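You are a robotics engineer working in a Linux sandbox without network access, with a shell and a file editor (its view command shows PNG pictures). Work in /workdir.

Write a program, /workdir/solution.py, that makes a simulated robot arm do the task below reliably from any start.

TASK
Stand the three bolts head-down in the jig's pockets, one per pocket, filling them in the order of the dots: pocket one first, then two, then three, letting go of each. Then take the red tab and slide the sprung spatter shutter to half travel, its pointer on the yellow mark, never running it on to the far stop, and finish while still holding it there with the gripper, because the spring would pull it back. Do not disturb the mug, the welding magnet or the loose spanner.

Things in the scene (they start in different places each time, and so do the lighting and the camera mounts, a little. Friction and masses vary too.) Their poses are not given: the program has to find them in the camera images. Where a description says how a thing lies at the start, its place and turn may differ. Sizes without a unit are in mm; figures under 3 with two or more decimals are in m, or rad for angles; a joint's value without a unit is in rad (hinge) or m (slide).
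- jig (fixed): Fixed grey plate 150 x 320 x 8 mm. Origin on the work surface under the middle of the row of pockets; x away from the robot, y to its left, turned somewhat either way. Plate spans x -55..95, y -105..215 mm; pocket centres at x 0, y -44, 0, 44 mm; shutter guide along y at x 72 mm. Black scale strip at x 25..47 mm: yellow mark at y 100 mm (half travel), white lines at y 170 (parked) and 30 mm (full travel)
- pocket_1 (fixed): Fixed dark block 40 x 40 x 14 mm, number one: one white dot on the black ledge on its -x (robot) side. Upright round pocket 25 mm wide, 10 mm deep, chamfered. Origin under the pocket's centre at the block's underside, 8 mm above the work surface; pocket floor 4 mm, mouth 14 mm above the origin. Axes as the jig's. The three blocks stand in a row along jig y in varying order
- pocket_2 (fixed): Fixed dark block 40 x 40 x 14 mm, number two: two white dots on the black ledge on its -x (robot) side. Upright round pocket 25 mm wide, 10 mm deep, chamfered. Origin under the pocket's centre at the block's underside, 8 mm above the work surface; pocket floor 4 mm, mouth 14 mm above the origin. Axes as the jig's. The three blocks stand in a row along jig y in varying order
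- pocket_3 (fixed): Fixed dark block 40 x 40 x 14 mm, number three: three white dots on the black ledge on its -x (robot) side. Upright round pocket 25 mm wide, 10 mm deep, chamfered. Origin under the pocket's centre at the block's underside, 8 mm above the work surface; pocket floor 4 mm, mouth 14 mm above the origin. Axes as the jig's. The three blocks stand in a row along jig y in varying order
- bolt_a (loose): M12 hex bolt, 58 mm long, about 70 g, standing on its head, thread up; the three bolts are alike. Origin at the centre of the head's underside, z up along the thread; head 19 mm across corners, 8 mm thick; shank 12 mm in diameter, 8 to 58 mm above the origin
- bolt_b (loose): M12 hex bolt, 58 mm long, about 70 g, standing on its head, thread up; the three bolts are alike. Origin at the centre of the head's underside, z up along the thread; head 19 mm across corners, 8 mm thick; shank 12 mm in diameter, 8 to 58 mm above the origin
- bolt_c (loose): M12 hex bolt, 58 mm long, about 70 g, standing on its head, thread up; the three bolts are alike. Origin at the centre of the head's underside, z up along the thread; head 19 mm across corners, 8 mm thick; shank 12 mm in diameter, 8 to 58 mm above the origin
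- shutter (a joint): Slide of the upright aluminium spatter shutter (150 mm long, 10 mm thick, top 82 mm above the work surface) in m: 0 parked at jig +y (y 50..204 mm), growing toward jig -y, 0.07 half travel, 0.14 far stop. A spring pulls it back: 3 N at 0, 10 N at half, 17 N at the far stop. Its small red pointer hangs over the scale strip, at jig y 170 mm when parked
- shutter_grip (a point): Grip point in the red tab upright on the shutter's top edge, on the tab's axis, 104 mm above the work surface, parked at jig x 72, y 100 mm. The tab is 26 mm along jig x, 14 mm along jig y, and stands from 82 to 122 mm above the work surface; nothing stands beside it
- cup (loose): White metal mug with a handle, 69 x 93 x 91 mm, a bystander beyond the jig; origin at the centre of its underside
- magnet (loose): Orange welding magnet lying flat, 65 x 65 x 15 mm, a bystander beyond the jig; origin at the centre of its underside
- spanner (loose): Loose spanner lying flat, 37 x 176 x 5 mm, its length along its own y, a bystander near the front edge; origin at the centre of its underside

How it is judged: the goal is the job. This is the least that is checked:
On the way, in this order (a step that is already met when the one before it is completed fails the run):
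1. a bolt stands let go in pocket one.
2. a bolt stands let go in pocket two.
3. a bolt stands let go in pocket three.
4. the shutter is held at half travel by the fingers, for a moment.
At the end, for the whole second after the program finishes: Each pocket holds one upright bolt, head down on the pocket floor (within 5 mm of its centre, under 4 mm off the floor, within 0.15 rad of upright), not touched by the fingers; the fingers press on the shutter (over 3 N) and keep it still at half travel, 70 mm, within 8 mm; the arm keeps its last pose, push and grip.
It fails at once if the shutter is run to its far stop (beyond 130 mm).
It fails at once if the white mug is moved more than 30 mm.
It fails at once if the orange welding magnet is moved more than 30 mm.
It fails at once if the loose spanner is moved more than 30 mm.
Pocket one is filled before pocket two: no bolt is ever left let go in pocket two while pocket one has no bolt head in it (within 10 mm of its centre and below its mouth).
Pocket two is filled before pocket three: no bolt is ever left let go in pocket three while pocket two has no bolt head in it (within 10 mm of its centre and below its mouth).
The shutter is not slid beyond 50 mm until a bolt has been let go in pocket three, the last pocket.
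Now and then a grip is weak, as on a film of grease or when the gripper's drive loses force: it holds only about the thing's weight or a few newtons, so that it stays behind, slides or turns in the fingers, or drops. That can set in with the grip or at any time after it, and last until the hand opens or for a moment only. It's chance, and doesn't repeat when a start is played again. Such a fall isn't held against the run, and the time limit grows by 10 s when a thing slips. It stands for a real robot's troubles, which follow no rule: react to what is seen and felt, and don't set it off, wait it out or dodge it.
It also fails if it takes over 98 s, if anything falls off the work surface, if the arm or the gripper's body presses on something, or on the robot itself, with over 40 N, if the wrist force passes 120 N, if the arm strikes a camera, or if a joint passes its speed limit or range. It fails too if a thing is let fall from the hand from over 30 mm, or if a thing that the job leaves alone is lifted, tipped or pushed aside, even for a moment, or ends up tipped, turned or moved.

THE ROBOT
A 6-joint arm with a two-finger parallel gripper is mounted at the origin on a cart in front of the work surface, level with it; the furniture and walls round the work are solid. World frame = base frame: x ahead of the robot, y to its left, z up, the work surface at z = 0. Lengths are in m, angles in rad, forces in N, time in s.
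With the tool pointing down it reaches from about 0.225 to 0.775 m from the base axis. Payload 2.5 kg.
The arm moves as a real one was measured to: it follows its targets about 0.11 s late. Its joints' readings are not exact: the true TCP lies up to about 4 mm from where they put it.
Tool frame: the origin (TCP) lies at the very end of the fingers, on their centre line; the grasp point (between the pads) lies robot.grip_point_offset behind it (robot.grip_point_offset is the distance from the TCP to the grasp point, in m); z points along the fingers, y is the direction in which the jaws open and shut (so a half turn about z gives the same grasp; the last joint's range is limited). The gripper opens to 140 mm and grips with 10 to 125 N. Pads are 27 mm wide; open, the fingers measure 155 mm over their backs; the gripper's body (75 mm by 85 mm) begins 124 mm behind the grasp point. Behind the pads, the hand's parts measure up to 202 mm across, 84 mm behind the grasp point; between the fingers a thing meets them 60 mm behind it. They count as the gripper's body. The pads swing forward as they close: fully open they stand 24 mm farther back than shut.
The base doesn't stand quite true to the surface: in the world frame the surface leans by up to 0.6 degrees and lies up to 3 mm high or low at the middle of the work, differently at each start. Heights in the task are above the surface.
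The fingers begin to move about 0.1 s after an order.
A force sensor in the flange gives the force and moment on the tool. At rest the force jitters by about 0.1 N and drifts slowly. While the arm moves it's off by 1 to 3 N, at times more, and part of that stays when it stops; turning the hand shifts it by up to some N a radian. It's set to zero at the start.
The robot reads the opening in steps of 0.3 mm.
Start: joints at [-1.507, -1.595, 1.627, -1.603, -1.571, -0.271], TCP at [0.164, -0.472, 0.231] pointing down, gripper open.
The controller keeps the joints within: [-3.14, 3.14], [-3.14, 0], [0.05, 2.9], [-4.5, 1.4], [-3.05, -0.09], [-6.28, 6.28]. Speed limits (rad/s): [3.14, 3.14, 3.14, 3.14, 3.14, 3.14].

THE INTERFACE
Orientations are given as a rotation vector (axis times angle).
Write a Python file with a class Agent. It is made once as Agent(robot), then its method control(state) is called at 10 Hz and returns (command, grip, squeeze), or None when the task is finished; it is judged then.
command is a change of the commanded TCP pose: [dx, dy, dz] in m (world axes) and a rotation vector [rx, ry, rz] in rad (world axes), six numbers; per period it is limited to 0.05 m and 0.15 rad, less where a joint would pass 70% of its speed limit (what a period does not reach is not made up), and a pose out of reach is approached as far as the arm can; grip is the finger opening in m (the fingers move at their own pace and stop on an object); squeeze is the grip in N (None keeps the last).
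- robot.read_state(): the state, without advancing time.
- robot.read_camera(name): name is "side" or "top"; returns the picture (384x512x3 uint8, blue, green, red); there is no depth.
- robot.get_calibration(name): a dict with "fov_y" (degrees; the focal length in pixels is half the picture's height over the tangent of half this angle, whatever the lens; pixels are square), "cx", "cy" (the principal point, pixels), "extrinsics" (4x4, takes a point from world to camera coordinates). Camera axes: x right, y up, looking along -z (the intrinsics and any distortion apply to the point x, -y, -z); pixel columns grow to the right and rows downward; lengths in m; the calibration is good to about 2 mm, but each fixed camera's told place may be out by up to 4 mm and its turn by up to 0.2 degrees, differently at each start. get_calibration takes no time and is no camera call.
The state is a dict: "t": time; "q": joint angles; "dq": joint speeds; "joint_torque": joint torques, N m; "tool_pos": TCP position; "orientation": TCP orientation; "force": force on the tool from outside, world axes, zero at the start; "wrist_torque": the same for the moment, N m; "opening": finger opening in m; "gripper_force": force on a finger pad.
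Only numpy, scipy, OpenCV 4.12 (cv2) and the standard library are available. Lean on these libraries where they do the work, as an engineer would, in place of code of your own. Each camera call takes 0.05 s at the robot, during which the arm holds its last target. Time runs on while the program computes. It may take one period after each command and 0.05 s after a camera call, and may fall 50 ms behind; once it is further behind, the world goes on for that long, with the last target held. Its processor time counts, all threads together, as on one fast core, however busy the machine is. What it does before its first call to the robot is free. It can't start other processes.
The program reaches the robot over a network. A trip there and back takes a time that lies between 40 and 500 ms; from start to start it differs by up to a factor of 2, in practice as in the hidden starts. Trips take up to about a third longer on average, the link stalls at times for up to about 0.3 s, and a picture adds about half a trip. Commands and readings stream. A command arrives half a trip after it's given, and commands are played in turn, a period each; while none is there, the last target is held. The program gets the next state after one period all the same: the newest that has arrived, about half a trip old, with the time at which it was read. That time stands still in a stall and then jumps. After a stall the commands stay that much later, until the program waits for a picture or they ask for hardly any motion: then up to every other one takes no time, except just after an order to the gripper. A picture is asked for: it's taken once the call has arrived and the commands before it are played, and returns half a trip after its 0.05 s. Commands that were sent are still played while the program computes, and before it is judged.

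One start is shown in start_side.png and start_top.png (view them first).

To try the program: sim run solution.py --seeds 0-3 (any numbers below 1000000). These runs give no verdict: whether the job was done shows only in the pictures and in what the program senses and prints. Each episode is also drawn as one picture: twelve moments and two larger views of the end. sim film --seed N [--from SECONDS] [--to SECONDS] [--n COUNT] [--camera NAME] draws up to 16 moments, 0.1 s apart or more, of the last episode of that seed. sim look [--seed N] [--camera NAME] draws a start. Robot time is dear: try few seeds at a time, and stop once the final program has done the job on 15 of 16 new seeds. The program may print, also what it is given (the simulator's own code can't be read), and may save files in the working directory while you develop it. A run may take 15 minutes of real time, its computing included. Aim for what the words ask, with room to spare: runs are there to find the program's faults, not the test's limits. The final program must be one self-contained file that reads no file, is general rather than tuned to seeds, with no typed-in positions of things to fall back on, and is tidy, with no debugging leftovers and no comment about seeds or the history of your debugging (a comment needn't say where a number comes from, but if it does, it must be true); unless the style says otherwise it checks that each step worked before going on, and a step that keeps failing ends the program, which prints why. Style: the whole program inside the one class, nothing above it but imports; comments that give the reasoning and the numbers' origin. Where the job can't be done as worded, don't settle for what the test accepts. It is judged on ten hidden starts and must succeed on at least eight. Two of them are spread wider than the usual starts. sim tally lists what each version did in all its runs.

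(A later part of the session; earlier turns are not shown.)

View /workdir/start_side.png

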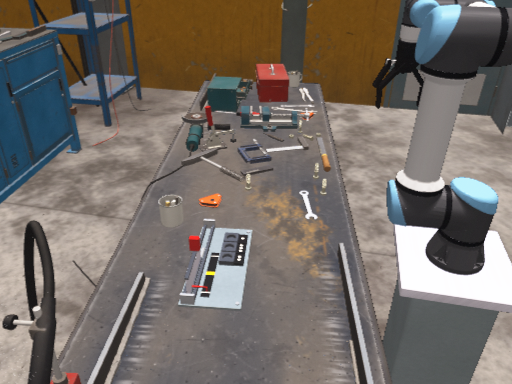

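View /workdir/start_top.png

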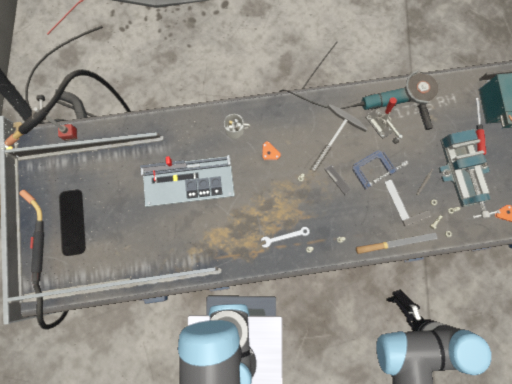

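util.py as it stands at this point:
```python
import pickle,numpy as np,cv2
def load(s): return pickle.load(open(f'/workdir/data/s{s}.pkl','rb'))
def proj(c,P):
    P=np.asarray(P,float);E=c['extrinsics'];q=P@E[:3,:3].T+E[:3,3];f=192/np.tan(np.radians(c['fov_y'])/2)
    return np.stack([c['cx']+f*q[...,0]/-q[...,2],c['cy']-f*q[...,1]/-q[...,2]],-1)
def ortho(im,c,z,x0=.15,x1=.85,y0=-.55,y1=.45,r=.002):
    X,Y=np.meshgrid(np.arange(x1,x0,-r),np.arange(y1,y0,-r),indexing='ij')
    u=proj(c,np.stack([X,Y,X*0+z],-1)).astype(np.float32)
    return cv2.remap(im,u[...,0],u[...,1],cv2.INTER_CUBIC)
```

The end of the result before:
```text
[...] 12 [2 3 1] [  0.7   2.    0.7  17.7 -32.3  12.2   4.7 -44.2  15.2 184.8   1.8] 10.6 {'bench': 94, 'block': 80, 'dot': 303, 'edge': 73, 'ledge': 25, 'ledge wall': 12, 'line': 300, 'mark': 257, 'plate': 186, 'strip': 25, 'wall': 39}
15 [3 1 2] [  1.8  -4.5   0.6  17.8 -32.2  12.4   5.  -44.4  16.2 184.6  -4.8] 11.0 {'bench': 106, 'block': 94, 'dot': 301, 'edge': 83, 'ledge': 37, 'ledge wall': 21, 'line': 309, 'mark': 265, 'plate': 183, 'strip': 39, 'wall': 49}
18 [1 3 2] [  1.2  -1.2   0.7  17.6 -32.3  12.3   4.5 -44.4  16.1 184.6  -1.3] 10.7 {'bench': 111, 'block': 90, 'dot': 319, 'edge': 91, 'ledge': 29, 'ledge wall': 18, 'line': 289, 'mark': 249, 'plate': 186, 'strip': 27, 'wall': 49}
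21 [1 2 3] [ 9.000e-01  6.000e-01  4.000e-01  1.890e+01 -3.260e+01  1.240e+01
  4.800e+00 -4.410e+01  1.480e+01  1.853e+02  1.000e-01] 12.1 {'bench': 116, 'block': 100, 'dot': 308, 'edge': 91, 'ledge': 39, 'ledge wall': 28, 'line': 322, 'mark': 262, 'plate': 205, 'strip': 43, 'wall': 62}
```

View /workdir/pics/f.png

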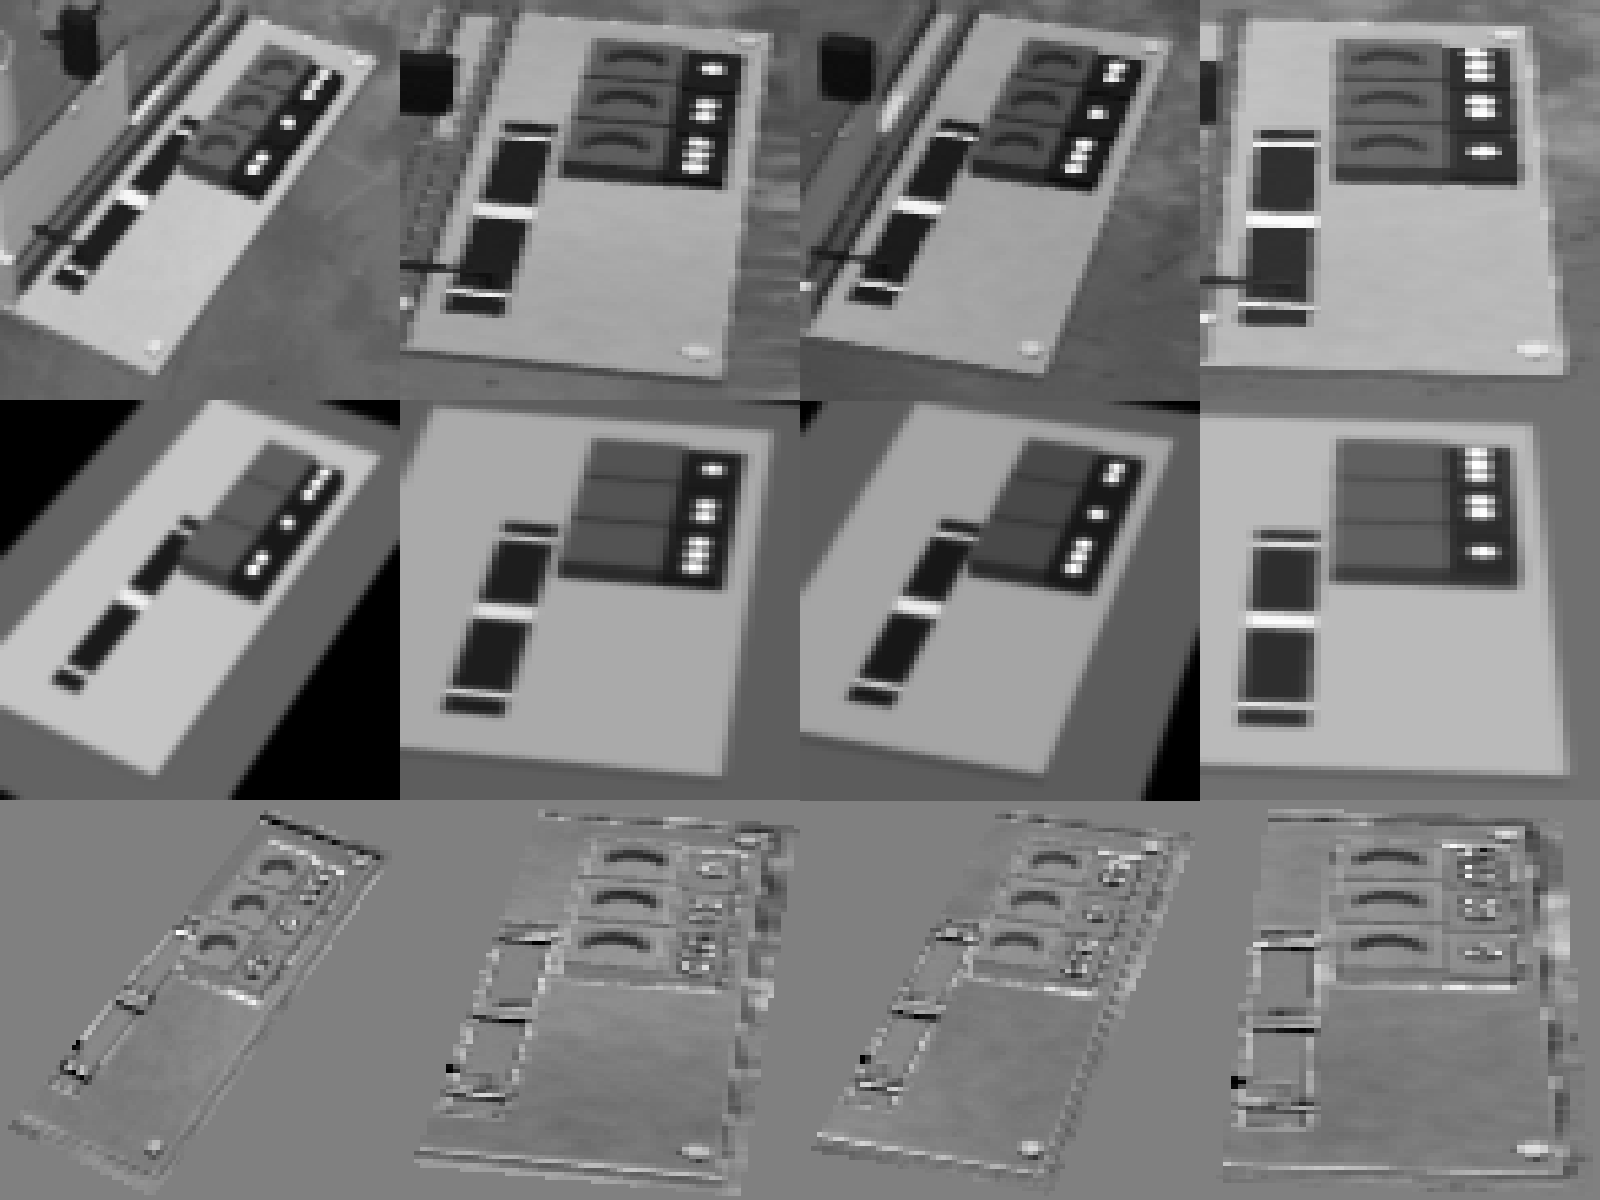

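```bash
cd /workdir; cat > solution.py <<'E'
import itertools

import cv2
import numpy as np
from scipy.optimize import least_squares
from scipy.spatial.transform import Rotation


class Agent:
    UP = np.array([0.0, 0.0, 1.0])
    SLOTS = (-0.044, 0.0, 0.044)
    GRIP_HEIGHT = 0.030

    class Stop(Exception):
        pass

    class Setback(Exception):
        pass

    def __init__(self, robot):
        self.robot = robot
        self.cameras = {}
        for name in ("top", "side"):
            c = robot.get_calibration(name)
            to_world = np.linalg.inv(np.array(c["extrinsics"], float))
            self.cameras[name] = dict(
                axes=to_world[:3, :3] * [1, -1, -1], place=to_world[:3, 3].copy(),
                focal=192 / np.tan(np.radians(c["fov_y"]) / 2), centre=np.array([c["cx"], c["cy"]]))
        self.grip, self.squeeze = 0.05, 30.0
        self.holding = False
        self.script = self.job()

    def control(self, state):
        self.state = state
        try:
            return next(self.script), self.grip, self.squeeze
        except StopIteration:
            return None
        except self.Stop as reason:
            print("Stopped:", reason)
            return None

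    def note(self, *a):
        pass

    def job(self):
        x_axis = Rotation.from_rotvec(self.state["orientation"]).apply([1, 0, 0])
        self.pose = np.r_[self.state["tool_pos"], np.arctan2(x_axis[1], x_axis[0]), 0]
        images = {n: self.picture(n) for n in self.cameras}
        self.find_jig(images)
        bolts = self.find_bolts(images)
        self.note(self.jig, self.dots, bolts)
        self.empty = images["side"]
        self.shift = np.zeros(3)
        for number in (1, 2, 3):
            b = bolts.pop(int(np.argmin([np.linalg.norm(b[:2] - self.jig[:2]) for b in bolts])))
            yaw = self.jig[2]
            self.grip = 0.045
            yield from self.move([*b[:2], 0.10, yaw, 0], [*b[:2], self.GRIP_HEIGHT, yaw, 0])
            yield from self.settle()
            self.picture("side")
            self.grip = 0.0
            yield from self.wait(1.0)
            self.picture("side")
            self.note("closed", self.state["opening"])
            g = self.placed(self.jig, [-0.015, 0.11, 0])
            yield from self.move([*b[:2], 0.115, yaw, 0], [*g[:2], 0.115, yaw, 0], [*g[:2], 0.052, yaw, 0])
            yield from self.settle()
            self.picture("side")
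            touched = yield from self.lower(0.025)
            yield from self.settle()
            self.note("touch", touched, self.state["tool_pos"], self.state["force"])
            image = self.picture("side")
            seen = self.fit_bolt({"side": self.tint(image) - self.tint(self.empty)}, self.placed(self.jig, [-0.015, 0.11, 0.008]), 0.02)
            self.note("seen", seen, g)
            off = seen[0][:2] - self.pose[:2]
            z = self.pose[2]
            p = self.placed(self.jig, [0, self.SLOTS[list(self.dots).index(number)], 0])[:2] - off
            yield from self.move([*g[:2], 0.115, yaw, 0], [*p, 0.115, yaw, 0], [*p, z + 0.022, yaw, 0])
            yield from self.settle()
            self.picture("side")
            touched = yield from self.lower(z - 0.005)
            yield from self.settle()
            self.note("touch", touched, self.state["tool_pos"], self.state["force"])
            self.picture("side")
            self.grip = 0.03
            yield from self.wait(0.7)
            yield from self.move([*p, 0.11, yaw, 0])
            self.picture("side")
        t = self.placed(self.jig, [0.072, 0.099, 0])[:2] - off * [0, 1]
        e = self.placed(self.jig, [0.072, 0.030, 0])[:2] - off * [0, 1]
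        self.grip = 0.045
        yield from self.move([*p, 0.145, yaw, 0], [*t, 0.145, yaw, 0], [*t, 0.09, yaw, 0])
        yield from self.settle()
        self.grip, self.squeeze = 0, 60
        yield from self.wait(1.0)
        self.picture("side")
        yield from self.move([*e, 0.09, yaw, 0], speed=0.06)
        yield from self.settle()
        self.picture("side")

    # motion
    @staticmethod
    def attitude(pose):
        return Rotation.from_euler("ZYX", [pose[3], pose[4], np.pi])

    def step(self, pose):
        turn = (self.attitude(pose) * self.attitude(self.pose).inv()).as_rotvec()
        command = np.r_[pose[:3] - self.pose[:3], turn]
        self.pose = np.array(pose, float)
        yield command

    def move(self, *poses, speed=0.3):
        path = [self.pose]
        for goal in np.array(poses, float):
            change = goal - path[-1]
            seconds = max(np.linalg.norm(change[:3]) / speed, np.linalg.norm(change[3:]) / 1.2)
            path += list(np.linspace(path[-1], goal, int(np.ceil(seconds * 10)) + 1)[1:])
        path = np.array([path[0]] + path + [path[-1]] * 2)
        for pose in (path[:-2] + path[1:-1] + path[2:])[1:] / 3:
            yield from self.step(pose)

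    def wait(self, seconds):
        for _ in range(round(seconds * 10)):
            yield from self.step(self.pose)

    def settle(self):
        for _ in range(15):
            yield from self.wait(0.1)
            if np.linalg.norm(self.state["tool_pos"] - self.pose[:3]) < 0.001 and np.abs(self.state["dq"]).max() < 0.02:
                return

    def lower(self, floor):
        rest = self.state["force"][2]
        while self.pose[2] > floor:
            if self.state["force"][2] - rest > 4:
                return True
            yield from self.step(self.pose - [0, 0, 0.001, 0, 0])
        return False

    # cameras
    def picture(self, name):
        return self.robot.read_camera(name).astype(np.float32)

    def project(self, name, points):
        c = self.cameras[name]
        q = (np.asarray(points) - c["place"]) @ c["axes"]
        return c["centre"] + c["focal"] * q[..., :2] / q[..., 2:]

    def unproject(self, name, pixel, z):
        c = self.cameras[name]
        ray = c["axes"] @ np.append((pixel - c["centre"]) / c["focal"], 1)
        return c["place"] + ray * (z - c["place"][2]) / ray[2]

    def sample(self, name, image, points):
        uv = self.project(name, points).astype(np.float32).reshape(1, -1, 2)
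        return cv2.remap(image, uv, None, cv2.INTER_LINEAR)[0]

    def window(self, name, points, margin):
        uv = self.project(name, points)
        lo = np.clip(np.floor(uv.min(0) - margin), 0, [508, 380]).astype(int)
        hi = np.clip(np.ceil(uv.max(0) + margin), lo + 4, [512, 384]).astype(int)
        return np.s_[lo[1]:hi[1], lo[0]:hi[0]]

    def draw(self, name, window, solids, greys=itertools.repeat(255)):
        rows, cols = window
        size = (cols.stop - cols.start, rows.stop - rows.start)
        canvas = np.zeros((size[1] * 6, size[0] * 6), np.uint8)
        for points, grey in zip(solids, greys):
            uv = (self.project(name, points) - [cols.start, rows.start] + 0.5) * 6 - 0.5
            cv2.fillConvexPoly(canvas, cv2.convexHull(np.int32(np.round(uv * 16))), grey, shift=4)
        small = cv2.resize(canvas, size, interpolation=cv2.INTER_AREA)
        return cv2.GaussianBlur(small.astype(np.float32), (0, 0), 0.5)

    @staticmethod
    def misfit(model, seen):
        model, seen = model.ravel() - model.mean(), seen.ravel() - seen.mean()
        return model / (np.linalg.norm(model) + 1e-6) - seen / (np.linalg.norm(seen) + 1e-6)

    @staticmethod
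    def refine(residual, steps):
        steps = np.diag(steps)
        def slopes(v):
            return np.array([residual((v + e) @ steps) - residual((v - e) @ steps) for e in np.eye(len(v))]).T / 2
        fit = least_squares(lambda v: residual(v @ steps), np.zeros(len(steps)), slopes, max_nfev=8, ftol=1e-3)
        return fit.x @ steps, 1 - fit.cost

    @staticmethod
    def box(xs, ys, zs):
        return np.array(list(itertools.product(xs, ys, zs))) / 1000

    @staticmethod
    def ring(radius):
        a = np.linspace(0, 2 * np.pi, 12, endpoint=False)
        return radius * np.c_[np.cos(a), np.sin(a), np.zeros(12)]

    @staticmethod
    def placed(pose, points):
        c, s = np.cos(pose[2]), np.sin(pose[2])
        return np.asarray(points) @ np.array([[c, s, 0], [-s, c, 0], [0, 0, 1]]) + [pose[0], pose[1], 0]

    # jig
    def find_jig(self, images):
        hsv = cv2.cvtColor(images["top"].astype(np.uint8), cv2.COLOR_BGR2HSV)
        _, _, stats, centres = cv2.connectedComponentsWithStats(cv2.inRange(hsv, (23, 90, 140), (38, 255, 255)))
        marks = [self.unproject("top", c, 0.008) for c, s in zip(centres[1:], stats[1:]) if s[4] >= 6]
        if not marks:
            raise self.Stop("the jig's yellow mark is not in sight")
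        green = {n: image[..., 1].copy() for n, image in images.items()}
        guesses = [np.append(m[:2] - self.placed([0, 0, a], [0.036, 0.1, 0])[:2], a)
                   for m in marks for a in np.arange(-1.0, 1.0, 0.025)]
        poses = {"top": self.match_jig("top", green["top"], guesses)}
        around = range(-20, 21, 4)
        poses["side"] = self.match_jig("side", green["side"], poses["top"] + self.box(around, around, [0]))
        glow = [sum(self.sample(n, green[n], self.placed(poses[n], self.box(range(-36, -27, 2), range(y - 18, y + 19, 2), [18]))).mean()
                    for n in poses) for y in (-44, 0, 44)]
        self.dots = np.argsort(np.argsort(glow)) + 1
        fits = {n: self.fit_jig(n, green[n], poses[n]) for n in poses}
        self.note(np.round(glow), fits)
        self.jig = np.average([fits["top"][0][:3], fits["side"][0][:3]], axis=0, weights=[[.5, .75, .5], [.5, .25, .5]])
        for name, (fit, _) in fits.items():
            c = self.cameras[name]
            turn = Rotation.from_euler("z", self.jig[2] - fit[2]).as_matrix()
            c["place"] = turn @ (c["place"] - fit[[0, 1, 3]]) + [*self.jig[:2], 0]
            c["axes"] = turn @ c["axes"]

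    def match_jig(self, name, image, poses):
        x, y = np.mgrid[-64:50:4, -114:225:4].reshape(2, -1)
        grey = np.where((x > -55) & (y > -105) & (y < 215), 185, 100)
        grey[(x > 25) & (x < 47) & (y > 15) & (y < 185) & (abs(y - 100) > 7)] = 30
        blocks = (x > -44) & (x < 20) & (abs(y) < 64)
        grey[blocks] = 80
        points = np.c_[x, y, np.where(blocks, 15, 8)] / 1000
        return min(poses, key=lambda p: np.linalg.norm(self.misfit(grey, self.sample(name, image, self.placed(p, points)))))

    def fit_jig(self, name, image, pose):
        parts = [(self.box((-100, 150), (-150, 260), [0]), 100),
                 (self.box((-55, 95), (-105, 215), (0, 8)), 88),
                 (self.box((-55, 95), (-105, 215), [8]), 185),
                 (self.box((25, 47), (15, 185), [8.4]), 28),
                 (self.box((25, 47), (93, 107), [8.8]), 245),
                 (self.box((25, 47), (28, 32), [8.8]), 255),
                 (self.box((25, 47), (168, 172), [8.8]), 255)]
        for y, count in zip((-44, 0, 44), self.dots):
            ys = (y - 20, y + 20)
            parts += [(self.box((-20, 20), ys, (8, 22)), 48), (self.box((-44, -20), ys, (8, 18)), 28),
                      (self.box((-20, 20), ys, [22]), 85)]
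            parts += [(self.ring(0.0047) + self.box([-32], [y + 12.3 * (k - (count - 1) / 2)], [18.4]), 255) for k in range(count)]
        solids, greys = zip(*parts)
        area = self.placed(pose, self.box((-63, 52), (-113, 228), [8]))
        window = self.window(name, area, 1)
        use = self.draw(name, window, [area]) > 128

        def residual(change):
            moved = [self.placed(pose + change[:3], s) + change[3] * self.UP for s in solids]
            return self.misfit(self.draw(name, window, moved, greys)[use], image[window][use])
        change, match = self.refine(residual, [0.001, 0.001, 0.007, 0.001])
        return np.append(pose, 0) + change, match

    # bolts
    def tint(self, image):
        blue, green, red = cv2.split(image)
        return green - 0.55 * red - 0.45 * blue

    def bolt_solids(self, base, axis):
        turn = Rotation.align_vectors([axis], [self.UP])[0].as_matrix()
        return [np.vstack([self.ring(r) + z * self.UP for z in zs]) @ turn.T + base
                for r, zs in ((0.009, (0, 0.008)), (0.006, (0.008, 0.058)))]

    def fit_bolt(self, maps, base, reach):
        solids = self.bolt_solids(base, self.UP)
        windows = {n: self.window(n, np.vstack(solids), 3 + reach / 0.003) for n in maps}
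        def residual(change):
            moved = [s + np.append(change, 0) for s in solids]
            return np.concatenate([self.misfit(self.draw(n, w, moved), maps[n][w]) for n, w in windows.items()]) / np.sqrt(len(maps))
        g = np.arange(-reach, reach + 1e-6, 0.004)
        start = np.array(min(itertools.product(g, g), key=lambda c: np.linalg.norm(residual(np.array(c)))))
        change, match = self.refine(lambda c: residual(start + c), [0.001, 0.001])
        return base + np.append(start + change, 0), match

    def find_bolts(self, images):
        maps = {n: self.tint(im) for n, im in images.items()}
        blobs = cv2.GaussianBlur(maps["top"], (0, 0), 1.5) - cv2.GaussianBlur(maps["top"], (0, 0), 5)
        peaks = np.argwhere((blobs == cv2.dilate(blobs, np.ones((9, 9)))) & (blobs > 2.0))
        found = []
        for v, u in peaks:
            p = self.unproject("top", np.array([u, v]), 0.022) * [1, 1, 0]
            j = self.placed([0, 0, -self.jig[2]], p - [*self.jig[:2], 0])
            if not (0.25 < np.hypot(*p[:2]) < 0.8 and p[0] > 0.2) or (-0.06 < j[0] < 0.1 and -0.11 < j[1] < 0.22):
                continue
            base, match = self.fit_bolt(maps, p, 0)
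            found.append((match, base, blobs[v, u]))
        found.sort(key=lambda f: -f[0])
        self.note([(round(m, 2), b[:2].round(3), round(float(c), 1)) for m, b, c in found[:6]], len(found))
        return [f[1] for f in found[:3]]
E
cat > t2.py <<'E'
from util import *; from solution import *; import time,sys
np.set_printoptions(precision=4,suppress=True,linewidth=200,legacy='1.25')
class R:
    def __init__(s,d): s.d=d
    def get_calibration(s,n): return s.d['c'+n]
if __name__=='__main__':
  for s in range(24):
    d=load(s);a=Agent(R(d));ims={n:d[n][0].astype(np.float32) for n in('top','side')}
    a.note=print
    print('--',s);t=time.process_time();a.find_jig(ims);t1=time.process_time();a.find_bolts(ims);print(round(t1-t,2),round(time.process_time()-t1,2))
E
python3 t2.py
```

```text
-- 0
[343. 196. 271.] {'top': (array([ 0.611 ,  0.0066, -0.2959, -0.0005]), 0.9746202), 'side': (array([ 0.6059,  0.0068, -0.2946, -0.0041]), 0.9838493)}
[(0.93, array([ 0.6  , -0.238]), 4.2), (0.88, array([ 0.476, -0.154]), 3.6), (0.87, array([ 0.362, -0.366]), 4.1), (0.37, array([0.395, 0.679]), 4.3), (0.36, array([ 0.397, -0.528]), 6.8), (0.33, array([ 0.738, -0.078]), 5.3)] 7
0.08 0.04
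-- 1
[240. 309. 175.] {'top': (array([ 0.4867,  0.0734,  0.2656, -0.003 ]), 0.9560909), 'side': (array([0.4883, 0.0668, 0.2641, 0.0008]), 0.96047693)}
[(0.91, array([ 0.573, -0.221]), 3.6), (0.91, array([ 0.65 , -0.191]), 4.0), (0.82, array([ 0.504, -0.171]), 3.0), (0.42, array([0.303, 0.092]), 2.2), (0.41, array([ 0.395, -0.526]), 6.5), (0.34, array([ 0.718, -0.1  ]), 5.1)] 9
0.08 0.04
-- 2
[292. 199. 359.] {'top': (array([ 0.5066, -0.0669, -0.2491,  0.0004]), 0.971297), 'side': (array([ 0.5088, -0.067 , -0.2535, -0.0083]), 0.9678053)}
[(0.91, array([ 0.579, -0.315]), 3.9), (0.9, array([ 0.493, -0.285]), 4.1), (0.55, array([ 0.651, -0.188]), 3.5), (0.35, array([0.392, 0.683]), 4.3), (0.34, array([ 0.4  , -0.524]), 6.9), (0.29, array([ 0.769, -0.128]), 5.8)] 8
0.08 0.05
-- 3
[235. 295. 355.] {'top': (array([ 0.4158,  0.1014,  0.0472, -0.0041]), 0.9229739), 'side': (array([ 0.4152,  0.1029,  0.0418, -0.0015]), 0.9738717)}
[(0.91, array([ 0.533, -0.373]), 3.9), (0.91, array([ 0.488, -0.294]), 4.0), (0.86, array([ 0.539, -0.172]), 3.2), (0.51, array([0.753, 0.084]), 4.3), (0.37, array([0.39 , 0.672]), 4.3), (0.32, array([ 0.396, -0.53 ]), 7.2)] 8
0.08 0.05
-- 4
[302. 363. 213.] {'top': (array([ 0.5067,  0.0604, -0.2573, -0.002 ]), 0.9644116), 'side': (array([ 0.5111,  0.0553, -0.2484,  0.0018]), 0.9814278)}
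[(0.91, array([ 0.574, -0.284]), 4.0), (0.85, array([ 0.525, -0.248]), 3.9), (0.73, array([ 0.564, -0.339]), 3.9), (0.39, array([ 0.396, -0.526]), 7.5), (0.3, array([ 0.743, -0.141]), 5.2), (0.25, array([ 0.758, -0.185]), 3.4)] 8
0.07 0.04
-- 5
[349. 208. 288.] {'top': (array([ 0.5745,  0.143 , -0.1368,  0.0008]), 0.9252808), 'side': (array([ 0.5751,  0.1383, -0.1346, -0.0043]), 0.96432996)}
[(0.91, array([ 0.445, -0.208]), 4.3), (0.9, array([ 0.529, -0.22 ]), 3.4), (0.88, array([ 0.59 , -0.194]), 3.6), (0.41, array([ 0.395, -0.525]), 7.3), (0.32, array([0.391, 0.682]), 4.1), (0.28, array([ 0.674, -0.081]), 5.0)] 8
0.08 0.04
-- 6
[282. 200. 339.] {'top': (array([ 0.4728,  0.0381, -0.0759, -0.0005]), 0.9394293), 'side': (array([ 0.4726,  0.0398, -0.0809,  0.0036]), 0.97647226)}
[(0.93, array([ 0.549, -0.448]), 3.9), (0.92, array([ 0.584, -0.281]), 3.7), (0.92, array([ 0.616, -0.185]), 3.5), (0.4, array([0.75, 0.11]), 3.5), (0.39, array([ 0.397, -0.528]), 6.7), (0.37, array([0.396, 0.677]), 4.2)] 9
0.09 0.05
-- 7
[246. 313. 379.] {'top': (array([ 0.4595,  0.0303, -0.1675, -0.    ]), 0.93481547), 'side': (array([ 0.4608,  0.0272, -0.1721, -0.0038]), 0.9763778)}
[(0.92, array([ 0.468, -0.243]), 4.3), (0.92, array([ 0.514, -0.297]), 4.1), (0.92, array([ 0.629, -0.193]), 3.6), (0.42, array([ 0.396, -0.527]), 7.4), (0.37, array([0.747, 0.06 ]), 4.2), (0.31, array([0.391, 0.682]), 4.6)] 9
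0.08 0.05
-- 8
[305. 224. 358.] {'top': (array([ 0.4516,  0.103 ,  0.1699, -0.0019]), 0.9136609), 'side': (array([0.4509, 0.1038, 0.168 , 0.002 ]), 0.96187663)}
[(0.89, array([ 0.456, -0.342]), 4.8), (0.87, array([ 0.538, -0.274]), 3.5), (0.85, array([ 0.485, -0.207]), 4.1), (0.54, array([0.218, 0.575]), 2.3), (0.44, array([0.206, 0.682]), 2.1), (0.43, array([0.212, 0.636]), 2.1)] 13
0.09 0.07
-- 9
[332. 288. 219.] {'top': (array([ 0.4827,  0.0773,  0.1616, -0.0017]), 0.92649907), 'side': (array([ 0.4796,  0.082 ,  0.167 , -0.0016]), 0.9694467)}
[(0.93, array([ 0.455, -0.389]), 4.0), (0.89, array([ 0.54 , -0.151]), 3.3), (0.68, array([ 0.657, -0.213]), 4.6), (0.42, array([ 0.401, -0.527]), 7.2), (0.36, array([0.389, 0.677]), 4.1), (0.3, array([0.778, 0.112]), 3.3)] 9
0.08 0.05
-- 10
[293. 228. 355.] {'top': (array([ 0.6022,  0.096 , -0.2162, -0.0023]), 0.9627509), 'side': (array([ 0.6013,  0.0968, -0.2133, -0.0011]), 0.9735057)}
[(0.91, array([ 0.469, -0.252]), 4.0), (0.89, array([ 0.583, -0.296]), 4.0), (0.88, array([ 0.404, -0.129]), 3.8), (0.37, array([0.386, 0.683]), 4.5), (0.34, array([ 0.396, -0.525]), 6.9), (0.28, array([ 0.645, -0.102]), 4.8)] 8
0.07 0.04
-- 11
[177. 321. 266.] {'top': (array([ 0.5466,  0.0755, -0.2861, -0.0074]), 0.972076), 'side': (array([ 0.5574,  0.0812, -0.2824,  0.0017]), 0.9545173)}
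[(0.93, array([ 0.548, -0.319]), 4.3), (0.93, array([ 0.405, -0.278]), 4.8), (0.91, array([ 0.479, -0.15 ]), 3.5), (0.37, array([0.754, 0.062]), 3.9), (0.36, array([0.392, 0.677]), 4.2), (0.36, array([ 0.4  , -0.529]), 6.9)] 9
0.1 0.04
-- 12
[270. 337. 189.] {'top': (array([ 0.4653,  0.1695, -0.1977, -0.0001]), 0.9582928), 'side': (array([ 0.4667,  0.1686, -0.1937,  0.0003]), 0.983114)}
[(0.91, array([ 0.625, -0.205]), 4.0), (0.89, array([ 0.605, -0.278]), 3.8), (0.86, array([ 0.528, -0.143]), 3.2), (0.37, array([ 0.398, -0.524]), 7.2), (0.36, array([0.393, 0.676]), 4.3), (0.35, array([ 0.7  , -0.121]), 5.5)] 8
0.08 0.04
-- 13
[359. 286. 209.] {'top': (array([ 0.4716,  0.1182, -0.1474, -0.0009]), 0.96213305), 'side': (array([ 0.4623,  0.1129, -0.1458,  0.0014]), 0.9826379)}
[(0.93, array([ 0.503, -0.229]), 4.1), (0.92, array([ 0.384, -0.234]), 4.3), (0.92, array([ 0.628, -0.242]), 3.8), (0.39, array([ 0.398, -0.527]), 7.2), (0.37, array([0.393, 0.68 ]), 4.0), (0.31, array([ 0.733, -0.119]), 5.6)] 7
0.07 0.04
-- 14
[282. 202. 359.] {'top': (array([ 0.4471,  0.1469,  0.2159, -0.0035]), 0.97390324), 'side': (array([ 0.4519,  0.1441,  0.2139, -0.001 ]), 0.9733091)}
[(0.91, array([ 0.493, -0.33 ]), 3.8), (0.9, array([ 0.581, -0.205]), 3.9), (0.9, array([ 0.392, -0.267]), 4.8), (0.35, array([0.387, 0.681]), 4.6), (0.31, array([0.784, 0.107]), 3.7), (0.3, array([ 0.719, -0.106]), 5.1)] 8
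0.07 0.04
-- 15
[361. 218. 284.] {'top': (array([ 0.474 ,  0.1589, -0.2746, -0.0009]), 0.92361206), 'side': (array([ 0.4726,  0.1564, -0.2803, -0.0062]), 0.9750443)}
[(0.9, array([ 0.504, -0.347]), 4.1), (0.86, array([ 0.577, -0.154]), 3.1), (0.78, array([ 0.606, -0.201]), 3.6), (0.42, array([ 0.395, -0.523]), 7.0), (0.31, array([ 0.769, -0.152]), 5.2), (0.29, array([ 0.696, -0.174]), 5.5)] 7
0.08 0.04
-- 16
[310. 380. 221.] {'top': (array([ 0.4529,  0.0827, -0.096 , -0.0023]), 0.959838), 'side': (array([ 0.4591,  0.0856, -0.0932,  0.0033]), 0.975931)}
[(0.93, array([ 0.506, -0.335]), 4.7), (0.92, array([ 0.672, -0.197]), 3.7), (0.92, array([ 0.396, -0.296]), 4.5), (0.42, array([ 0.397, -0.532]), 7.2), (0.37, array([0.387, 0.673]), 4.3), (0.35, array([ 0.694, -0.093]), 5.0)] 8
0.09 0.04
-- 17
[199. 315. 258.] {'top': (array([ 0.5169, -0.109 , -0.0829, -0.0016]), 0.958513), 'side': (array([ 0.5191, -0.1199, -0.0854, -0.0005]), 0.97740734)}
[(0.88, array([ 0.498, -0.282]), 3.2), (0.86, array([ 0.571, -0.278]), 2.8), (0.57, array([ 0.667, -0.202]), 2.7), (0.37, array([0.391, 0.679]), 3.8), (0.3, array([ 0.393, -0.527]), 6.7), (0.27, array([ 0.767, -0.077]), 5.0)] 8
0.07 0.04
-- 18
[209. 339. 271.] {'top': (array([ 0.4525,  0.0549, -0.2538, -0.0012]), 0.9666955), 'side': (array([ 0.4513,  0.0502, -0.2557, -0.0019]), 0.9811257)}
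[(0.92, array([ 0.693, -0.148]), 4.2), (0.92, array([ 0.411, -0.257]), 4.8), (0.89, array([ 0.548, -0.169]), 3.6), (0.38, array([ 0.397, -0.522]), 7.4), (0.29, array([ 0.776, -0.073]), 5.2), (0.25, array([ 0.718, -0.123]), 5.8)] 7
0.08 0.04
-- 19
[255. 320. 188.] {'top': (array([ 0.4928,  0.0445, -0.2658, -0.0021]), 0.9614293), 'side': (array([ 0.4963,  0.0358, -0.2694, -0.004 ]), 0.9776168)}
[(0.93, array([ 0.522, -0.333]), 4.3), (0.92, array([ 0.653, -0.146]), 3.9), (0.88, array([ 0.481, -0.159]), 3.5), (0.4, array([0.752, 0.059]), 4.0), (0.35, array([ 0.4  , -0.523]), 7.6), (0.28, array([ 0.733, -0.099]), 4.8)] 7
0.09 0.04
-- 20
[256. 178. 337.] {'top': (array([ 0.436 ,  0.0629,  0.0106, -0.0001]), 0.9545133), 'side': (array([0.4416, 0.0671, 0.0122, 0.0025]), 0.97369856)}
[(0.9, array([ 0.452, -0.449]), 3.2), (0.9, array([ 0.566, -0.301]), 3.9), (0.9, array([ 0.53 , -0.266]), 4.0), (0.39, array([0.774, 0.047]), 3.4), (0.39, array([ 0.396, -0.534]), 5.8), (0.38, array([0.39 , 0.669]), 4.3)] 9
0.07 0.05
-- 21
[212. 273. 342.] {'top': (array([ 0.4903,  0.1069, -0.2507,  0.0002]), 0.9506118), 'side': (array([ 0.4846,  0.1044, -0.2441,  0.0015]), 0.97864103)}
[(0.91, array([ 0.584, -0.138]), 3.5), (0.86, array([ 0.49 , -0.348]), 4.2), (0.85, array([ 0.462, -0.243]), 4.3), (0.42, array([ 0.399, -0.525]), 6.8), (0.38, array([0.784, 0.108]), 3.5), (0.37, array([0.391, 0.681]), 3.8)] 10
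0.07 0.05
-- 22
[344. 212. 280.] {'top': (array([ 0.5692,  0.1167,  0.0879, -0.0038]), 0.9560516), 'side': (array([ 0.5674,  0.1219,  0.0879, -0.0005]), 0.97538054)}
[(0.91, array([ 0.469, -0.264]), 4.2), (0.91, array([ 0.646, -0.228]), 3.5), (0.91, array([ 0.571, -0.233]), 3.9), (0.37, array([0.395, 0.674]), 4.1), (0.36, array([0.794, 0.031]), 3.4), (0.35, array([ 0.393, -0.531]), 7.3)] 10
0.08 0.05
-- 23
[167. 298. 251.] {'top': (array([ 0.4291,  0.0963, -0.2402,  0.0003]), 0.96606284), 'side': (array([ 0.4272,  0.104 , -0.231 ,  0.0036]), 0.944015)}
[(0.92, array([ 0.569, -0.271]), 4.0), (0.92, array([ 0.518, -0.329]), 4.2), (0.92, array([ 0.432, -0.235]), 4.4), (0.37, array([ 0.398, -0.529]), 6.6), (0.36, array([ 0.694, -0.151]), 5.3), (0.32, array([ 0.395, -0.042]), 2.3)] 9
0.09 0.04
```

```bash
cd /workdir; mkdir -p logs; cat > tail.py <<'E'


import pickle, time, sys
np.set_printoptions(precision=4, suppress=True, linewidth=200, legacy='1.25')
_Base = Agent
class _Rec:
    def __init__(s, r, owner): s.r=r; s.o=owner; s.grip_point_offset=r.grip_point_offset
    def get_calibration(s, n): return s.r.get_calibration(n)
    def read_state(s): return s.r.read_state()
    def read_camera(s, n):
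        im = s.r.read_camera(n); s.o.log['pics'].append((s.o.state['t'], n, im, s.o.pose.copy())); return im
class Agent(_Base):
    def __init__(s, robot):
        s.log = dict(pics=[], rows=[], ctop=robot.get_calibration('top'), cside=robot.get_calibration('side'))
        super().__init__(_Rec(robot, s))
    def note(s, *a): print('%.1f' % s.state['t'], *a)
    def control(s, state):
        try: out = super().control(state)
        except Exception:
            s.dump(); raise
        s.log['rows'].append((state, s.pose.copy(), s.grip, s.squeeze))
        if out is None: s.dump()
        return out
    def dump(s):
        name = '/workdir/logs/%d.pkl' % time.time_ns()
        s.log['cameras']=s.cameras; s.log['jig']=getattr(s,'jig',None)
        pickle.dump(s.log, open(name, 'wb')); print('LOG', name)
E
cat > go.sh <<'E'
#!/bin/bash
cd /workdir; cat solution.py tail.py $2 > dev.py; sim run dev.py --seeds $1 > last.log
python3 - <<'P'
import re,os
t=open('last.log').read()
for blk in re.split(r'(?m)^(?=seed \d+:)',t):
    m=re.match(r'seed (\d+):',blk);n=re.search(r'LOG (\S+)',blk)
    if m and n: os.rename(n[1],f'logs/r{m[1]}.pkl')
P
cat last.log >> all.log; grep -v LOG last.log
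E
chmod +x go.sh; ./go.sh 0-1
```

```text
seed 0: stopped at 47.36 s: the force at the wrist passed 120 N (47.36 s, 0.11 s of it while the program computed)
  peaks (forces smoothed over 0.04 s; joint_speed as a share of its limit): {'wrist_N': 133.4, 'joint_speed': 0.23}
  printed:
    0.0 [343. 196. 271.] {'top': (array([ 0.611 ,  0.0066, -0.2959, -0.0005]), 0.9746202), 'side': (array([ 0.6058,  0.0074, -0.2939, -0.0037]), 0.9837453)}
    0.0 [(0.93, array([ 0.6  , -0.238]), 4.2), (0.88, array([ 0.476, -0.153]), 3.6), (0.87, array([ 0.362, -0.365]), 4.1), (0.38, array([ 0.397, -0.528]), 6.8), (0.37, array([0.394, 0.679]), 4.3), (0.33, array([ 0.738, -0.078]), 5.3)] 7
    0.0 [ 0.6084  0.0068 -0.2949] [3 1 2] [array([ 0.5999, -0.238 ,  0.    ]), array([ 0.4762, -0.1535,  0.    ]), array([ 0.3616, -0.3655,  0.    ])]
    3.9 closed 0.009153
    9.3 touch True [0.6269 0.1164 0.0385] [-7.8884 -1.1157 17.1111]
    9.3 seen (array([0.6266, 0.1188, 0.008 ]), 0.27035748387100034) [0.626  0.1164 0.    ]
    14.3 touch True [0.6088 0.0042 0.042 ] [-10.3215  -0.3739  24.308 ]
    18.5 closed 0.009153
    23.9 touch True [0.6269 0.1164 0.0397] [-8.6429 -1.2062 19.1043]
    23.9 seen (array([0.6274, 0.1174, 0.008 ]), 0.2854835661932398) [0.626  0.1164 0.    ]
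    29.0 touch True [0.6213 0.0477 0.0431] [-14.7646  -0.6004  36.6347]
    34.1 closed 0.009153
    40.3 touch True [0.627  0.1164 0.0397] [-9.0008 -1.1579 19.2319]
    40.3 seen (array([0.613 , 0.0818, 0.008 ]), 0.3910561056877374) [0.626  0.1164 0.    ]
    44.8 touch False [ 0.6085 -0.0007  0.033 ] [-5.4432 -1.2871 -0.8564]
seed 1: ran (52.18 s, 0.12 s of it while the program computed)
  peaks (forces smoothed over 0.04 s; joint_speed as a share of its limit): {'wrist_N': 33.75, 'joint_speed': 0.23}
  printed:
    0.0 [240. 309. 175.] {'top': (array([ 0.4867,  0.0734,  0.2656, -0.003 ]), 0.9560909), 'side': (array([0.4882, 0.0669, 0.2636, 0.0009]), 0.9603587)}
    0.0 [(0.91, array([ 0.573, -0.221]), 3.6), (0.9, array([ 0.65 , -0.191]), 4.0), (0.82, array([ 0.504, -0.171]), 3.0), (0.4, array([ 0.395, -0.526]), 6.5), (0.4, array([0.303, 0.092]), 2.2), (0.33, array([ 0.718, -0.1  ]), 5.1)] 9
    0.0 [0.4875 0.0718 0.2646] [2 3 1] [array([ 0.5732, -0.2208,  0.    ]), array([ 0.6498, -0.1912,  0.    ]), array([ 0.504, -0.171,  0.   ])]
    3.8 closed 0.009153
    9.4 touch True [0.4459 0.1742 0.038 ] [-4.7438  4.1817 34.4433]
    9.4 seen (array([0.4442, 0.1792, 0.008 ]), 0.6474322541191218) [0.4442 0.174  0.    ]
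    14.2 touch True [0.4774 0.109  0.0418] [-4.8977  5.6161 29.5089]
    18.6 closed 0.008814
    24.3 touch True [0.4458 0.1742 0.0389] [-3.8777  5.2626 30.6496]
    24.3 seen (array([0.4442, 0.1791, 0.008 ]), 0.5103811879879194) [0.4442 0.174  0.    ]
    29.4 touch True [0.5001 0.024  0.0425] [-2.5039  5.8386 23.1578]
    33.6 closed 0.008814
    39.2 touch True [0.4458 0.1742 0.0398] [-3.2301  4.8893 29.0895]
    39.2 seen (array([0.4442, 0.1791, 0.008 ]), 0.5336400818506373) [0.4442 0.174  0.    ]
    44.0 touch True [0.4888 0.0666 0.0435] [-3.847   5.3811 23.9465]
seed 0 drawn, picture: /workdir/pics/film_26_0.png
seed 1 drawn, picture: /workdir/pics/film_26_1.png
2 run
```

View /workdir/pics/film_26_1.png

```bash
cd /workdir; cat > vp.py <<'E'
import sys,pickle,numpy as np,cv2
from util import proj
def run(s): return pickle.load(open(f'/workdir/logs/r{s}.pkl','rb'))
def sheet(seeds,t0=0.1,t1=999,h=26,z=5,cols=7):
    T=[]
    for s in seeds:
        L=run(s)
        for t,n,im,p in L['pics']:
            if not t0<=t<=t1: continue
            u=proj(L['c'+n],p[:3]-[0,0,.015]).astype(int)
            c=cv2.resize(cv2.getRectSubPix(im,(2*h+1,2*h+1),(float(u[0]),float(u[1]))),None,fx=z,fy=z,interpolation=cv2.INTER_CUBIC)
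            cv2.putText(c,f'{s} {t:.1f}',(2,14),0,.5,(0,255,0));T.append(c)
    while len(T)%cols: T.append(T[0]*0)
    cv2.imwrite('/workdir/pics/v.png',np.vstack([np.hstack(T[i:i+cols]) for i in range(0,len(T),cols)]))
def rows(s,t0,t1):
    np.set_printoptions(precision=1,suppress=True,linewidth=200)
    for st,p,g,q in run(s)['rows']:
        if t0<=st['t']<=t1: print('%.2f'%st['t'],p[:3]*1000,(st['tool_pos']-p[:3])*1000,st['force'],'open %.1f/%.0f gf %.1f'%(st['opening']*1000,g*1000,st['gripper_force']),'dq %.3f'%abs(st['dq']).max())
E
python3 -c "
from vp import *
sheet([0,1]);rows(1,0,16);print();rows(1,46,53);print();rows(0,43,48)"
```

View /workdir/pics/v.png

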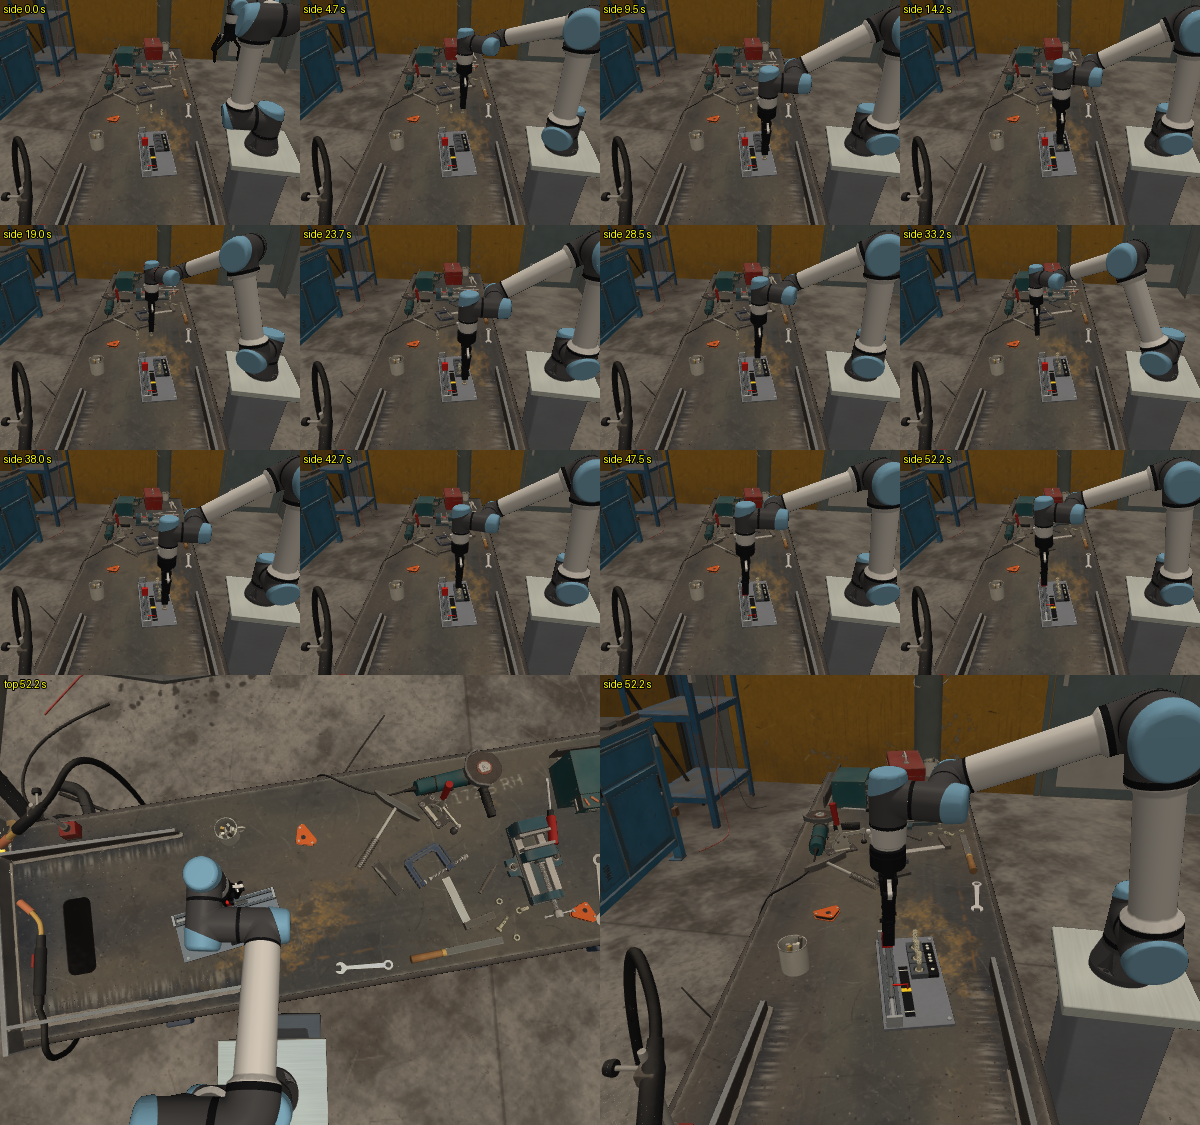

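```text
Traceback (most recent call last):
  File "<string>", line 3, in <module>
    sheet([0,1]);rows(1,0,16);print();rows(1,46,53);print();rows(0,43,48)
    ~~~~~^^^^^^^
  File "/workdir/vp.py", line 7, in sheet
    L=run(s)
  File "/workdir/vp.py", line 3, in run
    def run(s): return pickle.load(open(f'/workdir/logs/r{s}.pkl','rb'))
                                   ~~~~^^^^^^^^^^^^^^^^^^^^^^^^^^^^^^^^
FileNotFoundError: [Errno 2] No such file or directory: '/workdir/logs/r0.pkl'
```

```text
The path /workdir/pics/v.png does not exist. Please provide a valid path.
```

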